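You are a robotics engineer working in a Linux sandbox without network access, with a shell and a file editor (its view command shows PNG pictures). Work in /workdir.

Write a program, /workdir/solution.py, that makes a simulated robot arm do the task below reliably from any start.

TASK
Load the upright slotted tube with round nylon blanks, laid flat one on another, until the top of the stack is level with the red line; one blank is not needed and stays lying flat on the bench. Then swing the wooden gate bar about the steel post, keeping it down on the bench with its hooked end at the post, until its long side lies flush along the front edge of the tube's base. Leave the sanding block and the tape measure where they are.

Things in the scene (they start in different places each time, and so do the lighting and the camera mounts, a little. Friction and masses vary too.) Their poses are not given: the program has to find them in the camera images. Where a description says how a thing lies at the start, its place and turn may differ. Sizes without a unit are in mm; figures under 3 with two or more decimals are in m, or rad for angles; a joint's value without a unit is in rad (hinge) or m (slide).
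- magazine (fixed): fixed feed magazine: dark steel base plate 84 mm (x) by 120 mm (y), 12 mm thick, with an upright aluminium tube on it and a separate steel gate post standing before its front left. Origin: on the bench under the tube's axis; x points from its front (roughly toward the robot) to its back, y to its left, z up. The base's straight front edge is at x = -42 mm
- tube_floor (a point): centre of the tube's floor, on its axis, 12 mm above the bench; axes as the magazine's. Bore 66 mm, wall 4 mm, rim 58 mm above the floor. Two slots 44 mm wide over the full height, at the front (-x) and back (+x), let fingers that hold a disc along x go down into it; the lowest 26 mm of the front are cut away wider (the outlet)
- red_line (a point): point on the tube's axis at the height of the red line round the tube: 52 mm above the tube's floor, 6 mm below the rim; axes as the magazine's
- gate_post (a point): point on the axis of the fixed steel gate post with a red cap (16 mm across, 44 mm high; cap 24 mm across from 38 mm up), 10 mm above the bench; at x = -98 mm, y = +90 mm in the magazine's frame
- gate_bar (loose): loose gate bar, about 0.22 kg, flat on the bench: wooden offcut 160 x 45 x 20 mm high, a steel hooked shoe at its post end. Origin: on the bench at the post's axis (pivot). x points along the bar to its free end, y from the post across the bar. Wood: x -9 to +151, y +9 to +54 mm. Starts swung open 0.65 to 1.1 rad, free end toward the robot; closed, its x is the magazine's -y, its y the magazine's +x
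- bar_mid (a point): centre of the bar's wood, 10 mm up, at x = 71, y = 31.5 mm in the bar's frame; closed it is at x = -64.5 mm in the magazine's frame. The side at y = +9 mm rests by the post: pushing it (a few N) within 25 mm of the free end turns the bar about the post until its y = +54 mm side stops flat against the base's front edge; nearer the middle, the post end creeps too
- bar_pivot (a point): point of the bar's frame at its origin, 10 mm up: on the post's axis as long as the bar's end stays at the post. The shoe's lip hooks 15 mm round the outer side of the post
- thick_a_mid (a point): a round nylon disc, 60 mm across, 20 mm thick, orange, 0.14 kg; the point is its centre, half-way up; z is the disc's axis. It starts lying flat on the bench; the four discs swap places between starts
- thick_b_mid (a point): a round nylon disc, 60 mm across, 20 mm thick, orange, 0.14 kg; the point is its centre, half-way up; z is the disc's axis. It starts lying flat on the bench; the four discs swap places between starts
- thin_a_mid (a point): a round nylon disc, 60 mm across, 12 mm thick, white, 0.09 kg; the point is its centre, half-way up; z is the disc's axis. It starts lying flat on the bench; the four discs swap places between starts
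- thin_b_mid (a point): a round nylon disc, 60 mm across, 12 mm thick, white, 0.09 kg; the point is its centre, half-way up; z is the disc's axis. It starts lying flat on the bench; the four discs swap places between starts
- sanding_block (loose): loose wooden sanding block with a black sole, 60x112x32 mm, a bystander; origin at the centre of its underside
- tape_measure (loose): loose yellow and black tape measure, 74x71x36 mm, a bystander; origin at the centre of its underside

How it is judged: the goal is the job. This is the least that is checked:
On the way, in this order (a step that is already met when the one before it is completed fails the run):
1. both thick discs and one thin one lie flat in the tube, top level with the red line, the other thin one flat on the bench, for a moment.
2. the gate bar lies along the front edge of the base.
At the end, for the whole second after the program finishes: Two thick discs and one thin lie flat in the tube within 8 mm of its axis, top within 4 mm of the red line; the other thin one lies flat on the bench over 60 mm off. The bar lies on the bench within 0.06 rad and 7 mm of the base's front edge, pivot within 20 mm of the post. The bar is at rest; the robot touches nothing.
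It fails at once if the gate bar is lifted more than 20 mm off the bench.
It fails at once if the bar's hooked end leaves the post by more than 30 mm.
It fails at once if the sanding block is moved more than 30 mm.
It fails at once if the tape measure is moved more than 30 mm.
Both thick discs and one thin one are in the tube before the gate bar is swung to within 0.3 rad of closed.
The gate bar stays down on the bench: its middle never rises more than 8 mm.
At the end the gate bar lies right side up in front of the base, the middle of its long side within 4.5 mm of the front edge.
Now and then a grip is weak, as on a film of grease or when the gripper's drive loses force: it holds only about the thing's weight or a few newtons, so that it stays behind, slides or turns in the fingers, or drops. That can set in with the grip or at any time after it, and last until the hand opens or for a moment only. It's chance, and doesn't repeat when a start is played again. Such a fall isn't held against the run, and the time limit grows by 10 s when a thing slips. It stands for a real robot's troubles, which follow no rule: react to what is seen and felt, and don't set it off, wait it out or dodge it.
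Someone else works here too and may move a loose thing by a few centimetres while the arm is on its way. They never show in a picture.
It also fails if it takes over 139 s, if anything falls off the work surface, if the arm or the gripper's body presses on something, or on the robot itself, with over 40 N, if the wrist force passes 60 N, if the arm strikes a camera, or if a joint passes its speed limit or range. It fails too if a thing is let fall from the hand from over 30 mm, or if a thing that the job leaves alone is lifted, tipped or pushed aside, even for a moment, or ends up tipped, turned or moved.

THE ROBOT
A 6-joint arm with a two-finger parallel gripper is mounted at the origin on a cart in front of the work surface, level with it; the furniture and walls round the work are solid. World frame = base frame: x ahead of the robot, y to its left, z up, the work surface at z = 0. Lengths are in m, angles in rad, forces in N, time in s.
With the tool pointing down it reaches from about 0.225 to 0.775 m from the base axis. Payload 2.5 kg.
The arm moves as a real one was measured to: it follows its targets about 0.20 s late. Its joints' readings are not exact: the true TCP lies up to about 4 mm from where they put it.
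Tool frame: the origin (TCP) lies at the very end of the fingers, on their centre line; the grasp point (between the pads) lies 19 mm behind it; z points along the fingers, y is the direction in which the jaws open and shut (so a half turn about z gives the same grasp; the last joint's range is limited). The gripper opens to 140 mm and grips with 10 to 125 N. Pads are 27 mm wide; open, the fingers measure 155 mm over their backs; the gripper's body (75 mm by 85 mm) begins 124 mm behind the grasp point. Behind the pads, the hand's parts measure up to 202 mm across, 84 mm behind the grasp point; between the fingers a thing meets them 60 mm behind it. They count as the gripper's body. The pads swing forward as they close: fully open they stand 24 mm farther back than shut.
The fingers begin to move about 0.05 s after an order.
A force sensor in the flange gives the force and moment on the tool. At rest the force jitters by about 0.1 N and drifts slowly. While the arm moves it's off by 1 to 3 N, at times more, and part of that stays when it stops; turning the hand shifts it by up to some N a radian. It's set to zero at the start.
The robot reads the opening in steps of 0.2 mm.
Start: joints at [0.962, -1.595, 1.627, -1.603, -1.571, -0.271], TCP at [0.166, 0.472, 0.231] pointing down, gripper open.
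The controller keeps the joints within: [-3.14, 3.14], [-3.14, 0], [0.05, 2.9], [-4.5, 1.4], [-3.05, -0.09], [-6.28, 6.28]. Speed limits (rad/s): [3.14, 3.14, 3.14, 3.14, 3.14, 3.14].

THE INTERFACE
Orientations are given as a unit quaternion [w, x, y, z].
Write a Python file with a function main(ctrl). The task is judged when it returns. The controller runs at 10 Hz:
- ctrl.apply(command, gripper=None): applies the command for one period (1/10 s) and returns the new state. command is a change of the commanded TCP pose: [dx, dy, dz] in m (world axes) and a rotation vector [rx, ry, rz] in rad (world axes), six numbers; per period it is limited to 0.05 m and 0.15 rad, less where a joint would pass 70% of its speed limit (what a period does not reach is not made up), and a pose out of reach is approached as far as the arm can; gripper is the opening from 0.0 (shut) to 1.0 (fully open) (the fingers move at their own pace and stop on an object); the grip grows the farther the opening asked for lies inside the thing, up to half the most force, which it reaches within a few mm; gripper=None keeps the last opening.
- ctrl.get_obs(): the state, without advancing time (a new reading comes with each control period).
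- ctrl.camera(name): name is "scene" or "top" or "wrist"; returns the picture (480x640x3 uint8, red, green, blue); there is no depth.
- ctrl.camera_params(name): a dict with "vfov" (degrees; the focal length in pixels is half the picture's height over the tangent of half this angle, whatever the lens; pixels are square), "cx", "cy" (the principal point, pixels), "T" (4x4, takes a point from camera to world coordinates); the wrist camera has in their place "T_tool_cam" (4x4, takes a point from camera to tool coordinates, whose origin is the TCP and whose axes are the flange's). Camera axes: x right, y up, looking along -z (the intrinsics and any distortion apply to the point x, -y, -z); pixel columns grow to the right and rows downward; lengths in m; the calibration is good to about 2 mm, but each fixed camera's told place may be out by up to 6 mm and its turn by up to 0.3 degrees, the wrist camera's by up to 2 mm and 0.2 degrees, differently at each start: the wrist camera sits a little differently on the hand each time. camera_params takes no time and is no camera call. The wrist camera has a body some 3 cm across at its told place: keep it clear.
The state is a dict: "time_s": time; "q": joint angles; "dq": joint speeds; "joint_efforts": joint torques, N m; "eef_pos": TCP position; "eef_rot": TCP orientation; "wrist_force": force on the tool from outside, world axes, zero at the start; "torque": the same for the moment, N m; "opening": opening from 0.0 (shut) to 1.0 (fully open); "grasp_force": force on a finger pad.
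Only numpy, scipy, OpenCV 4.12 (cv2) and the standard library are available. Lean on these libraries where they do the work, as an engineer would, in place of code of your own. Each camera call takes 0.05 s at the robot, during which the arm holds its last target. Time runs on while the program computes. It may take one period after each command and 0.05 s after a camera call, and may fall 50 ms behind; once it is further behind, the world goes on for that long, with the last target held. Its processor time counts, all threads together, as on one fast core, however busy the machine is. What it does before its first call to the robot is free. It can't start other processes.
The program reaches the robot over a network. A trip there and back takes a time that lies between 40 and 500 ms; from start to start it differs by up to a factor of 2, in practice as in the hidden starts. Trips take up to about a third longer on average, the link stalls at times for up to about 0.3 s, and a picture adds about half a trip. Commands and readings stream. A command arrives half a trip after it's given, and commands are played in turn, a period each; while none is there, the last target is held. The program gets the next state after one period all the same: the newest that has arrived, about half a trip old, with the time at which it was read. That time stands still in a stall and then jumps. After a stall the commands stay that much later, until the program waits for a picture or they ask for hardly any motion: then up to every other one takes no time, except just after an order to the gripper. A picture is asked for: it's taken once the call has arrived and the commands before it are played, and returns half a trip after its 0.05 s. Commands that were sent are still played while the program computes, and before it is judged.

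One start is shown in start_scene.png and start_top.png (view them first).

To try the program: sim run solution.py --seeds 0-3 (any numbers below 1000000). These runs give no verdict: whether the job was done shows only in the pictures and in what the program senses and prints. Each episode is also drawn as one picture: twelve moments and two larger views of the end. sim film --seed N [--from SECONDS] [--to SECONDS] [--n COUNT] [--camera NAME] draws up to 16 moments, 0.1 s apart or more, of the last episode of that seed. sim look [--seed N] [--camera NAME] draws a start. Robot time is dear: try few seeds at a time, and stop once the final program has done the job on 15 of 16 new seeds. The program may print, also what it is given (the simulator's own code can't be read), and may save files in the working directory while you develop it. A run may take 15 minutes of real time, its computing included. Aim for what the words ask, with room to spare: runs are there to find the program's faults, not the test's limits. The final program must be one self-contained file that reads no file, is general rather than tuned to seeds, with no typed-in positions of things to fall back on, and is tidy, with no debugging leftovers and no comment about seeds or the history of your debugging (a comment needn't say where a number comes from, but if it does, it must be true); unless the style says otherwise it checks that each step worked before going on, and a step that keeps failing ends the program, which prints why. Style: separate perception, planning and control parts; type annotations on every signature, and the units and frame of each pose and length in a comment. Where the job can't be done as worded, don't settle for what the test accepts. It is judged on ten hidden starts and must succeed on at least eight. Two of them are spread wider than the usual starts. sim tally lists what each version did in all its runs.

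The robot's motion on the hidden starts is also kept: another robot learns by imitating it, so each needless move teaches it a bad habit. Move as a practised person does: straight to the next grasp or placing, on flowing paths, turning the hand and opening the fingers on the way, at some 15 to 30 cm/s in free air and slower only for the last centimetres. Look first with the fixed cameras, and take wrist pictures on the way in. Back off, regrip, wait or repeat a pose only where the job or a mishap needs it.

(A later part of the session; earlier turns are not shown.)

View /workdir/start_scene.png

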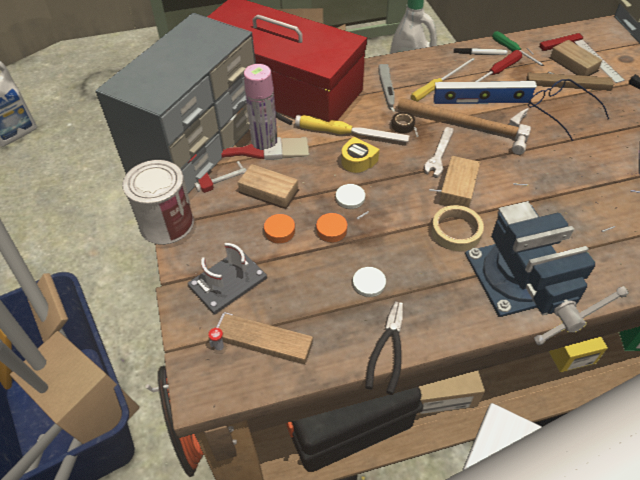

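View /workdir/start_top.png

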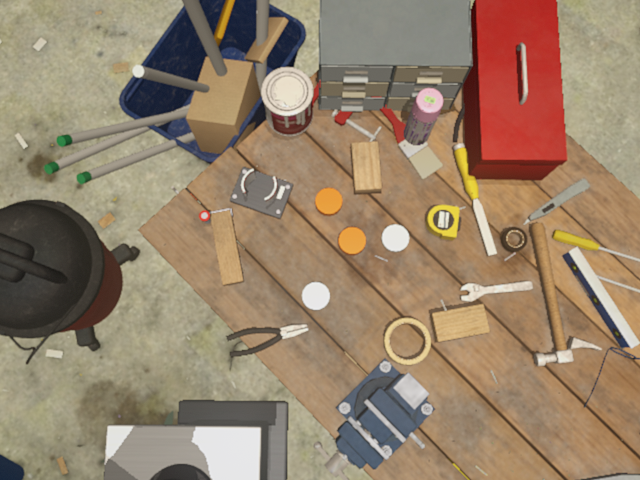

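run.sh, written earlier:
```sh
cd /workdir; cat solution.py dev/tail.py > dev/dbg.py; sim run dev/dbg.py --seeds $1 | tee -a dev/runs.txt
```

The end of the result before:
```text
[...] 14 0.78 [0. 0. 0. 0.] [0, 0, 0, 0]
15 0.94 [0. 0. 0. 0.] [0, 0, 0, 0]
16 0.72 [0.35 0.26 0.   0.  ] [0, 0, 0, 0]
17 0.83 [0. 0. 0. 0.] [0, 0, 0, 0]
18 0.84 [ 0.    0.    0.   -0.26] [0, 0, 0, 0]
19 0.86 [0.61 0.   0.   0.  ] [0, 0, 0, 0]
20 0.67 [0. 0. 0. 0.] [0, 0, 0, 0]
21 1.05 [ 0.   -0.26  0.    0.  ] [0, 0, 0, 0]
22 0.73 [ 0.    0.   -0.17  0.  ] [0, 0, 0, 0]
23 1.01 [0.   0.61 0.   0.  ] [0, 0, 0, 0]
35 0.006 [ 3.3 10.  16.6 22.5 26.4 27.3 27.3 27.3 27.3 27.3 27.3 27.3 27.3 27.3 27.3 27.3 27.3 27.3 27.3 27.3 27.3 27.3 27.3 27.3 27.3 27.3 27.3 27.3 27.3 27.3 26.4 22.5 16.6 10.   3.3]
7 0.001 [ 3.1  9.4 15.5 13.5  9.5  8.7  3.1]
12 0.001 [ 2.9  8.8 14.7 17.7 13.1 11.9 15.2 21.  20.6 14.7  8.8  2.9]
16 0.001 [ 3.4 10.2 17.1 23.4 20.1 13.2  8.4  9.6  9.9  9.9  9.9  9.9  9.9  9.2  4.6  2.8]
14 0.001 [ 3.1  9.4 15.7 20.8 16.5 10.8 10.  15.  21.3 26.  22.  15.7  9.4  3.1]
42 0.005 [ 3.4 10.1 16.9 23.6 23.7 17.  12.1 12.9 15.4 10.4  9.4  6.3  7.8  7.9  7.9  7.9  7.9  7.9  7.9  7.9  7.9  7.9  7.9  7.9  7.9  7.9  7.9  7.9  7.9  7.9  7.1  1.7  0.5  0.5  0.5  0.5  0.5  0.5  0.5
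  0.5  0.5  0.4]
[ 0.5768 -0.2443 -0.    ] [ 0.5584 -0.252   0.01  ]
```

```bash
cd /workdir; bash dev/run.sh 1-3
```

```text
seed 1: ran (38.8 s, 0.72 s of it while the program computed)
  peaks (forces smoothed over 0.04 s; joint_speed as a share of its limit): {'wrist_N': 14.57, 'joint_speed': 0.28}
  printed:
       fit_magazine (array([ 0.6311, -0.1062, -0.    ]), 0.003, 0.95)
       find_bar (0.922, array([ 0.3104, -0.2976,  0.    ]))
       fit_magazine (array([ 0.6369, -0.114 ,  0.0013]), 0.004, 0.75)
       find_held_disc (array([-0.6238,  1.0047, -0.4064]), 0.03)
       fit_magazine (array([ 0.6383, -0.1118,  0.0017]), 0.005, 0.71)
       find_held_disc (array([-0.6164,  0.4847, -1.8939]), 0.02)
       fit_magazine (array([ 0.6393, -0.1136,  0.0021]), 0.005, 0.69)
       find_held_disc (array([-0.5961, -0.0531, -2.854 ]), 0.03)
       fit_magazine (array([ 0.6349, -0.1129,  0.0028]), 0.006, 0.7)
       find_bar (0.919, array([-0.248 , -0.1321,  0.    ]))
       fit_magazine (array([ 0.6366, -0.1134,  0.0043]), 0.006, 0.66)
       find_bar (0.002, array([-1.1029, -2.2656,  0.    ]))
    Done: the stack is at the red line; the bar lies -0.2 mm and 0.002 rad from the base's edge.
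    rec 90222
seed 2: ran (47.15 s, 1.13 s of it while the program computed)
  peaks (forces smoothed over 0.04 s; joint_speed as a share of its limit): {'wrist_N': 49.79, 'joint_speed': 0.29}; upsets: ['thick_a was moved 19 mm at 4.4 s']
  printed:
       fit_magazine (array([ 0.6575, -0.149 , -0.    ]), -0.34, 0.98)
       find_bar (1.08, array([-0.8756,  0.2778,  0.    ]))
    8.4 s: the blank slipped out of the fingers
       fit_magazine (array([ 0.654 , -0.1527,  0.0012]), -0.343, 0.76)
       find_held_disc (array([1.639 , 1.3585, 2.2771]), 0.02)
       fit_magazine (array([ 0.6556, -0.1508,  0.0017]), -0.344, 0.76)
       find_held_disc (array([ 1.2168,  0.0281, -0.8429]), 0.01)
       fit_magazine (array([ 0.6558, -0.1468,  0.0016]), -0.344, 0.74)
       find_held_disc (array([ 1.3129,  0.0967, -0.6764]), 0.03)
       fit_magazine (array([ 0.6528, -0.1516,  0.0017]), -0.341, 0.53)
       find_bar (1.078, array([0.4618, 0.6001, 0.    ]))
    41.9 s: the hand ran into something
    42.8 s: the hand ran into something
    43.6 s: the hand ran into something
       fit_magazine (array([ 0.6535, -0.1502,  0.0032]), -0.339, 0.56)
       find_bar (0.023, array([ 0.608 , -1.3084,  0.    ]))
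    Done: the stack is at the red line; the bar lies 2.3 mm and 0.023 rad from the base's edge.
    rec 62145
seed 3: ran (67.9 s, 2.33 s of it while the program computed)
  peaks (forces smoothed over 0.04 s; joint_speed as a share of its limit): {'wrist_N': 42.46, 'joint_speed': 0.34}; upsets: ['thick_a was moved 25 mm at 4.0 s']
  printed:
       fit_magazine (array([ 0.6101, -0.1516, -0.    ]), -0.14, 0.96)
       find_bar (1.033, array([-0.2842,  0.4809,  0.    ]))
    8.5 s: the blank slipped out of the fingers
       fit_magazine (array([ 0.6127, -0.1474,  0.0007]), -0.144, 0.66)
       find_held_disc (array([-1.1389,  2.8147,  1.7514]), 0.48)
       fit_magazine (array([ 0.6125, -0.1455,  0.0012]), -0.14, 0.7)
    25.5 s: the last blank does not lie flat in the tube
       fit_magazine (array([ 0.6117, -0.1466,  0.0015]), -0.135, 0.71)
       find_held_disc (array([-0.8096,  0.2214,  5.1909]), 0.57)
    34.4 s: the blank does not sit squarely in the fingers
    38.9 s: the blank is not where it was seen
    40.8 s: the blank slipped out of the fingers
       fit_magazine (array([ 0.6128, -0.1457,  0.0014]), -0.136, 0.68)
       find_held_disc (array([-0.941 ,  2.0066,  3.5833]), 0.45)
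       fit_magazine (array([ 0.6137, -0.1475,  0.0018]), -0.138, 0.64)
       find_held_disc (array([ 0.6633, -0.3466, -4.5404]), 0.18)
       fit_magazine (array([ 0.6105, -0.1462,  0.0022]), -0.14, 0.55)
       find_bar (1.034, array([-0.0188,  0.2564,  0.    ]))
    65.3 s: the hand ran into something
    66.2 s: the hand ran into something
    Stopped: too many mishaps; the last was that the hand ran into something.
    rec 12455
seed 1 drawn, picture: /workdir/pics/film_5_1.png
seed 2 drawn, picture: /workdir/pics/film_5_2.png
seed 3 drawn, picture: /workdir/pics/film_5_3.png
3 run
```

```bash
cd /workdir; cat > dev/show.py <<'E'
import sys,pickle,cv2,numpy as np
np.set_printoptions(precision=1,suppress=True,linewidth=200)
log,pics=pickle.load(open(f'dev/rec/{sys.argv[1]}.pkl','rb'))
if len(sys.argv)==2:
    ims=[cv2.putText(p[1][...,::-1].copy(),'%d: %.1f'%(i,p[2]['time_s']),(10,470),0,1,(0,255,0),2) for i,p in enumerate(pics)][:16]
    ims=[cv2.resize(i,(512,384),interpolation=cv2.INTER_AREA) for i in ims]
    while len(ims)%4: ims.append(ims[0]*0)
    cv2.imwrite('dev/m.png',np.vstack([np.hstack(ims[r:r+4]) for r in range(0,len(ims),4)]))
else:
    c=log[0][2]['eef_pos'].copy(); at={p[4]:p for p in pics}; r=list(map(float,sys.argv[2:]))
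    for i,(d,g,o) in enumerate(log):
        c+=d[:3]
        if any(a<=o['time_s']<=b for a,b in zip(r[::2],r[1::2])):
            if i in at: print('PIC',at[i][2]['time_s'],at[i][2]['eef_pos']*1000)
            print('%.2f'%o['time_s'],c*1000,'%.1f |'%(g*140),o['eef_pos']*1000,'%.1f %.1f'%(o['opening']*140,o['grasp_force']),o['wrist_force'])
E
python3 dev/show.py 12455; python3 dev/show.py 12455 6.5 9.5 11 19; echo; python3 dev/show.py 62145 7 9 40 44
```

View /workdir/dev/m.png

```text
6.59 [ 455.  -354.6   37.1] 86.0 | [ 465.  -349.1   65. ] 86.0 0.0 [-0.2  0.6  0.3]
6.68 [ 455.  -354.6   23.4] 86.0 | [ 462.2 -350.7   65. ] 86.0 0.0 [-0.9  0.8 -0.3]
6.77 [ 455.  -354.6   13.9] 86.0 | [ 459.9 -352.    64.8] 86.0 0.0 [-0.   0.8  0.1]
6.83 [ 455.  -354.6    5.1] 86.0 | [ 458.6 -352.8   64. ] 86.0 0.0 [-0.7  0.1 -0.4]
6.97 [ 455.  -354.6    2. ] 86.0 | [ 456.4 -354.    58.1] 86.0 0.0 [-0.3  0.6  0.2]
7.07 [ 455.  -354.6    2. ] 86.0 | [ 455.8 -354.5   50.1] 86.0 0.0 [-0.3 -0.3  0.8]
7.17 [ 455.  -354.6    2. ] 57.0 | [ 455.3 -354.7   37.5] 86.0 0.0 [-0.7 -0.1 -0.4]
7.28 [ 455.  -354.6    2. ] 57.0 | [ 455.2 -354.6   25.9] 86.0 0.0 [-0.5  0.2 -0.6]
7.32 [ 455.  -354.6    2. ] 57.0 | [ 455.1 -354.6   21.5] 86.0 0.0 [-0.7  0.1 -0.4]
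7.49 [ 455.  -354.6    5.1] 57.0 | [ 455.  -354.5    7.5] 86.0 0.0 [-0.2 -0.2 -0.6]
7.58 [ 455.  -354.6   14.5] 57.0 | [ 455.  -354.5    4.3] 80.0 0.0 [-0.1 -0.2 -0.6]
7.68 [ 455.  -354.6   30.1] 57.0 | [ 455.1 -354.6    2.9] 58.3 20.1 [-2.7  3.8 15.3]
7.77 [ 455.1 -354.5   47.7] 57.0 | [ 455.4 -354.9    3. ] 57.9 26.1 [-2.   2.  11.1]
7.87 [ 457.4 -351.6   59.4] 57.0 | [ 455.4 -355.     3. ] 57.9 25.9 [ 0.8 -0.5  2.5]
7.98 [ 462.7 -344.9   66.8] 57.0 | [ 455.  -354.5    3.4] 58.7 10.2 [-0.6  0.1 -1.8]
8.04 [ 472.1 -333.1   70.9] 57.0 | [ 454.9 -354.4    5.6] 58.9 8.1 [-0.3  0.1 -1.4]
8.14 [ 485.3 -316.3   75.5] 57.0 | [ 454.9 -354.4   13.1] 58.9 6.2 [-0.6  0.1 -1.7]
8.27 [ 501.3 -296.2   81. ] 57.0 | [ 455.2 -354.6   29.2] 56.9 0.0 [-0.7  0.2 -0.1]
8.36 [ 511.6 -283.1   84.6] 57.0 | [ 455.9 -354.    42.3] 56.9 0.0 [-0.3 -0.3 -0. ]
8.46 [ 517.2 -276.    86.5] 57.0 | [ 458.3 -351.1   54.3] 56.9 0.0 [-0.9 -0.4  0.2]
8.57 [ 515.3 -278.5   86.5] 72.0 | [ 464.5 -343.2   63.9] 56.9 0.0 [-0.4 -0.8 -0.1]
8.66 [ 509.4 -285.9   86.5] 72.0 | [ 471.9 -333.9   68.8] 56.9 0.0 [-1.1 -0.2 -0.1]
8.78 [ 499.8 -298.1   86.5] 72.0 | [ 487.2 -314.8   75.4] 56.9 0.0 [-0.9  0.1 -0.2]
8.87 [ 486.2 -315.3   86.5] 72.0 | [ 497.8 -301.5   79.4] 56.9 0.0 [-0.7  0.1 -0.6]
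8.97 [ 472.6 -332.5   86.5] 86.0 | [ 508.3 -287.9   83.3] 61.1 0.0 [1.2 0.6 0. ]
9.05 [ 462.9 -344.8   86.5] 86.0 | [ 512.4 -282.6   84.9] 71.8 0.0 [ 0.2  1.3 -0.6]
9.12 [ 457.1 -352.2   86.5] 86.0 | [ 513.3 -281.2   85.8] 72.0 0.0 [ 0.2  0.6 -0.3]
9.22 [ 455.2 -354.6   86.5] 86.0 | [ 510.9 -284.2   86.2] 72.0 0.0 [ 0.   1.1 -0.2]
9.37 [ 455.2 -354.6   86.5] 86.0 | [ 499.4 -299.    86.5] 74.4 0.0 [-0.3  0.9 -0.2]
9.43 [ 455.2 -354.6   86.5] 86.0 | [ 491.9 -308.6   86.5] 85.6 0.0 [-0.7  0.8 -0. ]
11.07 [ 454.7 -354.2   80.6] 86.0 | [ 455.2 -354.6   86.6] 86.0 0.0 [-0.2  0.3 -0.4]
11.16 [ 454.5 -354.    77.6] 86.0 | [ 455.2 -354.6   86.5] 86.0 0.0 [-0.2  0.3 -0.3]
11.24 [ 454.2 -353.8   74.6] 86.0 | [ 455.2 -354.6   86.2] 86.0 0.0 [-0.4  0.3 -0.2]
11.36 [ 454.  -353.6   71.7] 86.0 | [ 455.1 -354.5   85.2] 86.0 0.0 [-0.3  0.3 -0. ]
11.47 [ 453.8 -353.5   69.5] 86.0 | [ 455.  -354.4   83.7] 86.0 0.0 [-0.5  0.2 -0.3]
11.56 [ 453.7 -353.4   66.2] 86.0 | [ 454.8 -354.3   82. ] 86.0 0.0 [-0.2  0.1 -0. ]
11.63 [ 453.6 -353.3   58.7] 86.0 | [ 454.7 -354.2   80.1] 86.0 0.0 [-0.  -0.5  0.2]
11.73 [ 453.6 -353.3   45.5] 86.0 | [ 454.4 -354.    77.3] 86.0 0.0 [ 0.4 -0.1 -0.5]
11.86 [ 453.6 -353.3   31.2] 86.0 | [ 454.1 -353.8   73.8] 86.0 0.0 [ 0.5 -0.3 -0.8]
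11.97 [ 453.6 -353.3   21.3] 86.0 | [ 453.9 -353.6   71. ] 86.0 0.0 [ 0.3 -0.6 -0.5]
12.06 [ 453.6 -353.3   12.3] 86.0 | [ 453.8 -353.5   68.7] 86.0 0.0 [ 0.3 -0.9  0.2]
12.17 [ 453.6 -353.3    9. ] 86.0 | [ 453.8 -353.5   63.7] 86.0 0.0 [ 0.5 -1.   0.7]
12.22 [ 453.6 -353.3    9. ] 86.0 | [ 453.8 -353.5   59.1] 86.0 0.0 [-0.1 -0.9  0.9]
12.30 [ 453.6 -353.3    9. ] 57.0 | [ 453.8 -353.5   51.3] 86.0 0.0 [-0.2 -0.8  0.7]
12.40 [ 453.6 -353.3    9. ] 57.0 | [ 453.7 -353.5   39.3] 86.0 0.0 [ 0.5 -0.9  0.2]
12.57 [ 453.6 -353.3    9. ] 57.0 | [ 453.6 -353.3   21. ] 86.0 0.0 [ 0.7 -0.6 -0.6]
12.66 [ 453.6 -353.3   12.4] 57.0 | [ 453.5 -353.2   15.2] 86.0 0.0 [ 0.3 -1.  -0.6]
12.78 [ 453.6 -353.3   22.6] 57.0 | [ 453.5 -353.2   11.1] 76.0 0.0 [ 0.5 -0.9 -0.4]
12.88 [ 453.6 -353.3   39.5] 57.0 | [ 453.7 -353.5   10.1] 57.9 21.9 [-1.2  1.2 11.8]
12.97 [ 454.2 -352.6   54.4] 57.0 | [ 453.9 -353.7   10.2] 57.9 23.2 [-1.8  1.9 14. ]
13.07 [ 456.8 -349.3   63.4] 57.0 | [ 453.9 -353.7   10.2] 57.9 23.0 [-1.6  1.  11.5]
13.18 [ 462.  -343.    67.8] 57.0 | [ 453.6 -353.3   10.8] 57.7 22.8 [ 0.5 -0.6 -2.5]
13.23 [ 470.1 -333.    70.6] 57.0 | [ 453.4 -353.1   12.9] 57.7 22.9 [ 0.1 -1.2 -2.5]
13.35 [ 480.7 -319.9   74.2] 57.0 | [ 453.4 -353.1   23. ] 57.7 22.9 [ 0.4 -1.3 -1.8]
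13.44 [ 491.9 -306.1   78. ] 57.0 | [ 453.7 -353.1   34.9] 57.7 22.9 [ 0.4 -0.8 -2. ]
13.54 [ 503.1 -292.4   81.8] 57.0 | [ 454.7 -352.3   48. ] 57.7 22.9 [-0.5 -1.4 -2.3]
13.64 [ 514.3 -278.6   85.7] 57.0 | [ 457.1 -349.4   57.9] 57.7 22.9 [ 0.5 -1.4 -1.1]
13.74 [ 525.4 -264.9   89.5] 57.0 | [ 461.7 -343.7   64.4] 57.7 22.9 [-0.4 -1.9 -0.9]
13.83 [ 535.1 -253.    92.7] 57.0 | [ 468.1 -335.8   68.5] 57.7 22.9 [ 0.4 -1.4 -1.4]
13.94 [ 542.  -244.5   95.1] 57.0 | [ 478.1 -323.5   72.7] 57.7 22.9 [-0.6 -0.9 -1.7]
14.07 [ 546.1 -239.5   96.5] 57.0 | [ 492.1 -306.3   77.8] 57.7 22.9 [-1.5 -0.3 -1. ]
14.15 [ 547.5 -237.8   97. ] 57.0 | [ 500.4 -296.2   80.7] 57.7 22.9 [-0.9 -0.6 -1.3]
14.24 [ 547.5 -237.8   97. ] 57.0 | [ 510.5 -283.7   84.2] 57.7 22.9 [-0.5 -0.7 -2.5]
14.32 [ 547.5 -237.8   97. ] 57.0 | [ 519.6 -272.6   87.3] 57.7 22.9 [ 0.1 -0.  -1.6]
14.43 [ 547.5 -237.8   97. ] 57.0 | [ 530.1 -259.5   90.9] 57.7 20.9 [ 0.4  1.  -1.7]
14.56 [ 547.5 -237.8   97. ] 57.0 | [ 539.3 -248.1   94.1] 57.7 19.2 [ 0.1 -0.1 -1.9]
14.66 [ 547.5 -237.8   97. ] 57.0 | [ 543.8 -242.4   95.6] 57.7 20.2 [-0.2  0.2 -1.6]
14.75 [ 547.5 -237.8   97. ] 57.0 | [ 545.9 -239.7   96.3] 57.7 20.2 [-0.4  0.6 -1.6]
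14.87 [ 547.5 -237.8   97. ] 57.0 | [ 546.9 -238.3   96.7] 57.7 20.2 [-0.6 -0.3 -1.5]
PIC 15.6 [ 547.4 -237.7   96.9]
15.85 [ 549.6 -235.    97.2] 57.0 | [ 547.5 -237.7   96.9] 57.7 20.2 [-0.6 -0.1 -1.5]
15.95 [ 555.8 -226.8   97.8] 57.0 | [ 547.4 -237.7   96.9] 57.7 20.2 [-0.6 -0.2 -1.6]
16.04 [ 566.2 -213.1   98.9] 57.0 | [ 547.4 -237.7   96.9] 57.7 20.2 [-0.7 -0.3 -1.5]
16.13 [ 580.7 -194.   100.3] 57.0 | [ 547.4 -237.7   96.9] 57.7 20.2 [-0.4 -0.3 -1.6]
16.25 [ 595.  -175.1  101.8] 57.0 | [ 547.8 -237.2   96.9] 57.7 20.2 [-0.6 -0.4 -1.4]
16.35 [ 605.1 -161.7  102.8] 57.0 | [ 549.4 -235.    97.1] 57.7 20.2 [-0.8 -0.8 -1.8]
16.41 [ 611.1 -153.9  100.8] 57.0 | [ 551.6 -232.3   97.3] 57.7 20.2 [-1.8 -1.2 -1.5]
16.48 [ 613.6 -150.5   93.5] 57.0 | [ 555.6 -227.1   97.7] 57.7 20.2 [-1.1 -0.8 -1.6]
16.62 [ 613.8 -150.2   83.6] 57.0 | [ 570.7 -207.7   99.2] 57.7 20.2 [-1.2 -0.3 -1.1]
16.75 [ 613.8 -150.2   73.7] 57.0 | [ 586.6 -186.9  100.9] 57.7 20.2 [ 0.  -0.3 -1.8]
16.83 [ 613.8 -150.2   63.8] 57.0 | [ 596.  -174.3  101.7] 57.7 20.2 [ 0.6  1.2 -1.9]
16.95 [ 613.8 -150.2   53.9] 57.0 | [ 605.7 -161.4  100.5] 57.7 20.2 [-0.2  1.1 -0.6]
17.03 [ 613.8 -150.2   44. ] 57.0 | [ 609.8 -155.8   96.8] 57.7 20.2 [ 0.1  0.7 -0.4]
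17.14 [ 613.8 -150.2   34.7] 57.0 | [ 612.4 -152.2   88.8] 57.7 20.2 [ 0.   0.8 -1.8]
17.23 [ 613.8 -150.2   30. ] 57.0 | [ 613.3 -151.    80.7] 57.7 20.8 [-2.3  5.8  5.7]
17.35 [ 613.8 -150.2   27.2] 57.0 | [ 613.6 -150.3   69.5] 57.7 20.3 [-0.5  0.8 -1.1]
17.45 [ 613.8 -150.2   27.2] 57.0 | [ 613.8 -150.2   59.7] 57.7 20.3 [-0.3  0.4 -1.8]
17.55 [ 613.8 -150.2   27.2] 57.0 | [ 613.8 -150.1   50.1] 57.7 20.3 [-0.7  0.2 -1.3]
17.65 [ 613.8 -150.2   27.2] 57.0 | [ 613.8 -150.2   41.3] 57.7 20.3 [-0.  -0.2 -1.9]
17.75 [ 613.8 -150.2   27.2] 72.0 | [ 613.7 -150.1   34.8] 57.7 20.3 [ 0.  -0.1 -1.6]
17.84 [ 613.8 -150.2   27.2] 72.0 | [ 613.7 -150.2   31.1] 57.7 20.3 [-0.5  0.5 -1.6]
17.93 [ 613.8 -150.2   30.5] 72.0 | [ 613.7 -150.1   28.9] 57.7 20.3 [ 0.   0.4 -1.4]
18.01 [ 613.8 -150.2   40.4] 72.0 | [ 613.7 -150.1   27.9] 57.7 20.3 [-0.3  0.1 -1.4]
18.15 [ 613.8 -150.2   57. ] 72.0 | [ 613.7 -150.1   27.3] 63.7 0.0 [-0.2 -0.1  0.3]
18.23 [ 613.8 -150.2   76. ] 72.0 | [ 613.8 -150.2   27.3] 71.8 0.0 [ 0.1 -0.1  0.2]
18.34 [ 613.  -152.2   88.5] 72.0 | [ 613.8 -150.2   27.3] 72.0 0.0 [-0.1 -0.1 -0.1]
18.44 [ 610.3 -158.4   94.7] 72.0 | [ 613.7 -150.2   28.4] 72.0 0.0 [-0.5  0.2 -0.7]
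18.48 [ 605.4 -170.1   95.7] 72.0 | [ 613.7 -150.2   29.5] 72.0 0.0 [-0.3  0.1 -1.2]
18.64 [ 597.9 -187.8   94. ] 72.0 | [ 613.7 -150.2   42.9] 72.0 0.0 [-0.3  0.2 -1.2]
18.74 [ 588.1 -211.1   91.8] 72.0 | [ 613.9 -150.3   57.4] 72.0 0.0 [-0.3  0.5 -1. ]
18.85 [ 577.5 -236.1   89.4] 72.0 | [ 613.8 -151.3   73.7] 72.0 0.0 [-0.6  0.3  0. ]
18.93 [ 566.9 -261.1   87. ] 72.0 | [ 613.  -153.4   82.6] 72.0 0.0 [0.2 0.7 0.3]

7.12 [ 617.  -339.2    2. ] 57.0 | [ 617.  -339.1   28.2] 86.0 0.0 [0.9 0.9 0.1]
7.22 [ 617.  -339.2    2. ] 57.0 | [ 617.  -339.2   17.4] 86.0 0.0 [ 0.2  0.7 -0.3]
7.33 [ 617.  -339.2    5.1] 57.0 | [ 617.  -339.2    9.2] 86.0 0.0 [-0.1  0.9 -0.4]
7.42 [ 617.  -339.2   14.4] 57.0 | [ 616.9 -339.1    4.8] 86.0 0.0 [ 0.1  0.5 -0.3]
7.52 [ 617.  -339.2   29.9] 57.0 | [ 617.  -339.2    3.1] 67.9 0.0 [ 0.3  0.8 -0.4]
7.62 [ 617.  -339.2   47.5] 57.0 | [ 617.3 -339.3    3.1] 58.1 29.3 [-1.3  2.3  8.7]
7.71 [ 617.5 -336.8   59.3] 57.0 | [ 617.3 -339.4    3. ] 58.1 29.4 [-1.8  2.6  9.6]
7.82 [ 618.7 -331.2   66.7] 57.0 | [ 617.1 -339.3    2.7] 57.9 24.8 [ 0.4  0.9 -0.8]
7.92 [ 620.8 -321.4   70.9] 57.0 | [ 616.9 -339.1    4.7] 58.9 5.5 [ 0.3  0.5 -1.1]
8.00 [ 623.8 -307.4   75.4] 57.0 | [ 616.9 -339.1    9.9] 58.9 4.7 [ 0.7  0.7 -1.1]
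8.07 [ 627.4 -290.6   81. ] 57.0 | [ 616.9 -339.1   16.6] 58.9 3.2 [-0.3  1.3 -0.5]
8.17 [ 631.  -273.7   86.5] 57.0 | [ 617.2 -339.2   30.3] 56.9 0.0 [ 0.5  0.  -0.4]
8.32 [ 632.9 -264.7   89.5] 57.0 | [ 617.8 -337.2   51.5] 56.9 0.0 [0.2 0.5 0.1]
8.42 [ 634.  -259.8   91.1] 57.0 | [ 618.6 -333.2   60.3] 56.9 0.0 [ 0.6 -0.3  0.1]
8.53 [ 633.3 -263.    91.1] 72.0 | [ 620.5 -323.8   67.8] 56.9 0.0 [0.6 0.3 0.2]
8.63 [ 631.2 -272.7   91.1] 72.0 | [ 623.1 -311.7   73.3] 56.9 0.0 [ 0.5 -0.6 -0.5]
8.73 [ 627.8 -288.9   91.1] 72.0 | [ 626.3 -296.8   78.6] 56.9 0.0 [ 1.2 -0.3 -1.3]
8.81 [ 623.4 -310.    91.1] 72.0 | [ 628.6 -286.1   82.4] 56.9 0.0 [ 0.4 -0.1  0.4]
8.92 [ 619.9 -326.2   91.1] 86.0 | [ 631.2 -274.    86.5] 56.9 0.0 [ 0.   0.3 -0.2]
9.00 [ 617.9 -336.    91.1] 86.0 | [ 632.5 -267.3   88.7] 62.9 0.0 [-0.3  0.7  0.2]
40.06 [ 552.4 -155.2    9.2] 0.0 | [ 538.6 -149.9    9.3] -0.0 0.1 [-0.5  0.1  0.1]
40.18 [ 552.9 -155.3    9.2] 0.0 | [ 545.6 -152.7    9.3] -0.0 0.1 [-0.3 -0.6 -0.2]
40.27 [ 553.4 -155.5    9.2] 0.0 | [ 548.3 -153.7    9.3] -0.0 0.2 [-0.5  0.3  0. ]
40.35 [ 553.8 -155.7    9.2] 0.0 | [ 549.5 -154.1    9.2] -0.0 0.2 [-0.3  0.1 -0. ]
40.49 [ 554.3 -155.8    9.2] 0.0 | [ 550.8 -154.5    9.2] -0.0 0.2 [-0.6  0.3 -0.1]
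40.56 [ 554.7 -156.     9.2] 0.0 | [ 551.2 -154.6    9.2] -0.0 0.3 [-0.7  0.4  0. ]
40.69 [ 552.  -155.    10.2] 0.0 | [ 551.6 -154.8    9.2] -0.0 2.8 [-5.4  2.4  4.1]
40.76 [ 545.6 -152.7   13.3] 0.0 | [ 551.7 -154.8    9.2] -0.0 4.1 [-7.8  3.5  6.2]
40.86 [ 543.4 -151.9   19.9] 0.0 | [ 551.9 -154.9    9.1] -0.0 5.9 [-11.3   4.2   9.2]
40.98 [ 543.4 -151.9   32. ] 0.0 | [ 552.1 -155.     9.1] -0.0 8.2 [-15.6   5.8  12.6]
41.10 [ 543.4 -151.9   50.3] 0.0 | [ 552.3 -155.     9.1] -0.0 10.6 [-20.2   7.2  16.4]
41.19 [ 549.  -154.    29.7] 0.0 | [ 552.4 -155.     9.1] -0.0 11.2 [-20.9   7.4  16.8]
41.25 [ 554.7 -156.     9.2] 0.0 | [ 552.1 -155.     9.2] -0.0 8.1 [-15.3   5.1   8.8]
41.35 [ 554.7 -156.     9.2] 0.0 | [ 550.9 -154.6   10.3] -0.0 0.0 [ 0.6 -0.3 -0.3]
41.47 [ 554.7 -156.     9.2] 0.0 | [ 547.1 -153.3   14.2] -0.0 0.0 [-0.1  0.  -1.3]
41.60 [ 554.7 -156.     9.2] 0.0 | [ 544.4 -152.3   24.5] -0.0 0.0 [-0.1  0.1 -0.9]
41.66 [ 554.7 -156.     9.2] 0.0 | [ 544.  -152.2   31.5] -0.0 0.0 [-0.6 -0.2  0.4]
41.79 [ 554.7 -156.     9.2] 0.0 | [ 546.8 -153.2   35.5] -0.0 0.0 [-0.5  0.2  1. ]
41.89 [ 554.7 -156.     9.2] 0.0 | [ 550.5 -154.5   24.3] -0.0 0.0 [-0.3 -0.  -0.5]
41.97 [ 554.7 -156.    12.7] 0.0 | [ 551.9 -155.    16.9] -0.0 4.8 [-8.7  3.4  7.9]
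42.03 [ 554.7 -156.    23. ] 0.0 | [ 552.3 -155.2   13.3] -0.0 9.3 [-17.2   5.9  17.6]
42.19 [ 554.7 -156.     9.2] 0.0 | [ 552.6 -155.3   10.3] -0.2 14.4 [-26.7   9.1  28.8]
42.27 [ 554.7 -156.     9.2] 0.0 | [ 552.7 -155.4   10. ] -0.2 16.0 [-29.5   9.9  34.2]
42.35 [ 554.7 -156.     9.2] 0.0 | [ 552.7 -155.4   10. ] -0.2 16.6 [-30.5  10.5  35.9]
42.45 [ 554.7 -156.     9.2] 0.0 | [ 552.7 -155.4   10.1] -0.2 16.2 [-29.8  10.2  32.8]
42.58 [ 554.7 -156.     9.2] 0.0 | [ 552.3 -155.2   11.6] -0.0 7.7 [-14.9   3.2  -0.6]
42.68 [ 554.7 -156.     9.2] 0.0 | [ 552.6 -155.3   14.9] -0.0 8.6 [-16.7   4.3   1. ]
42.79 [ 554.7 -156.     9.2] 0.0 | [ 552.4 -155.2   11.8] -0.0 8.3 [-16.4   4.1   0.1]
42.89 [ 554.7 -156.    12.7] 0.0 | [ 552.6 -155.2   10.2] -0.2 13.7 [-25.1   8.6  24.6]
42.98 [ 554.7 -156.     9.2] 0.0 | [ 552.7 -155.3   10.1] -0.2 15.8 [-29.2  10.   32.3]
43.08 [ 554.7 -156.     9.2] 0.0 | [ 552.8 -155.3   10.1] -0.2 16.6 [-30.6  10.8  35.8]
43.18 [ 554.7 -156.     9.2] 0.0 | [ 552.8 -155.3   10. ] -0.2 17.0 [-31.2  10.9  36.6]
43.28 [ 554.7 -156.     9.2] 0.0 | [ 552.8 -155.3   10. ] -0.2 17.1 [-31.6  11.   37. ]
43.39 [ 554.7 -156.     9.2] 0.0 | [ 552.6 -155.3   10.2] -0.2 14.5 [-27.    8.8  23.3]
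43.48 [ 554.7 -156.     9.2] 0.0 | [ 552.5 -155.2   10.4] -0.2 12.1 [-22.8   7.4  14.7]
43.58 [ 554.7 -156.     9.2] 0.0 | [ 552.7 -155.3   10.1] -0.2 14.9 [-27.1   9.6  28.5]
43.70 [ 554.7 -156.    12.7] 0.0 | [ 552.7 -155.3   10. ] -0.2 16.4 [-30.1  10.7  34.7]
43.79 [ 554.7 -156.    23. ] 0.0 | [ 552.8 -155.3   10. ] -0.2 16.9 [-30.7  11.   36.3]
43.80 [ 554.7 -156.    40.2] 0.0 | [ 552.7 -155.3   10. ] -0.2 16.9 [-30.8  11.3  36.2]
43.98 [ 554.4 -154.5   56.6] 0.0 | [ 552.8 -155.3   10. ] -0.2 17.1 [-31.2  11.4  37.3]
```

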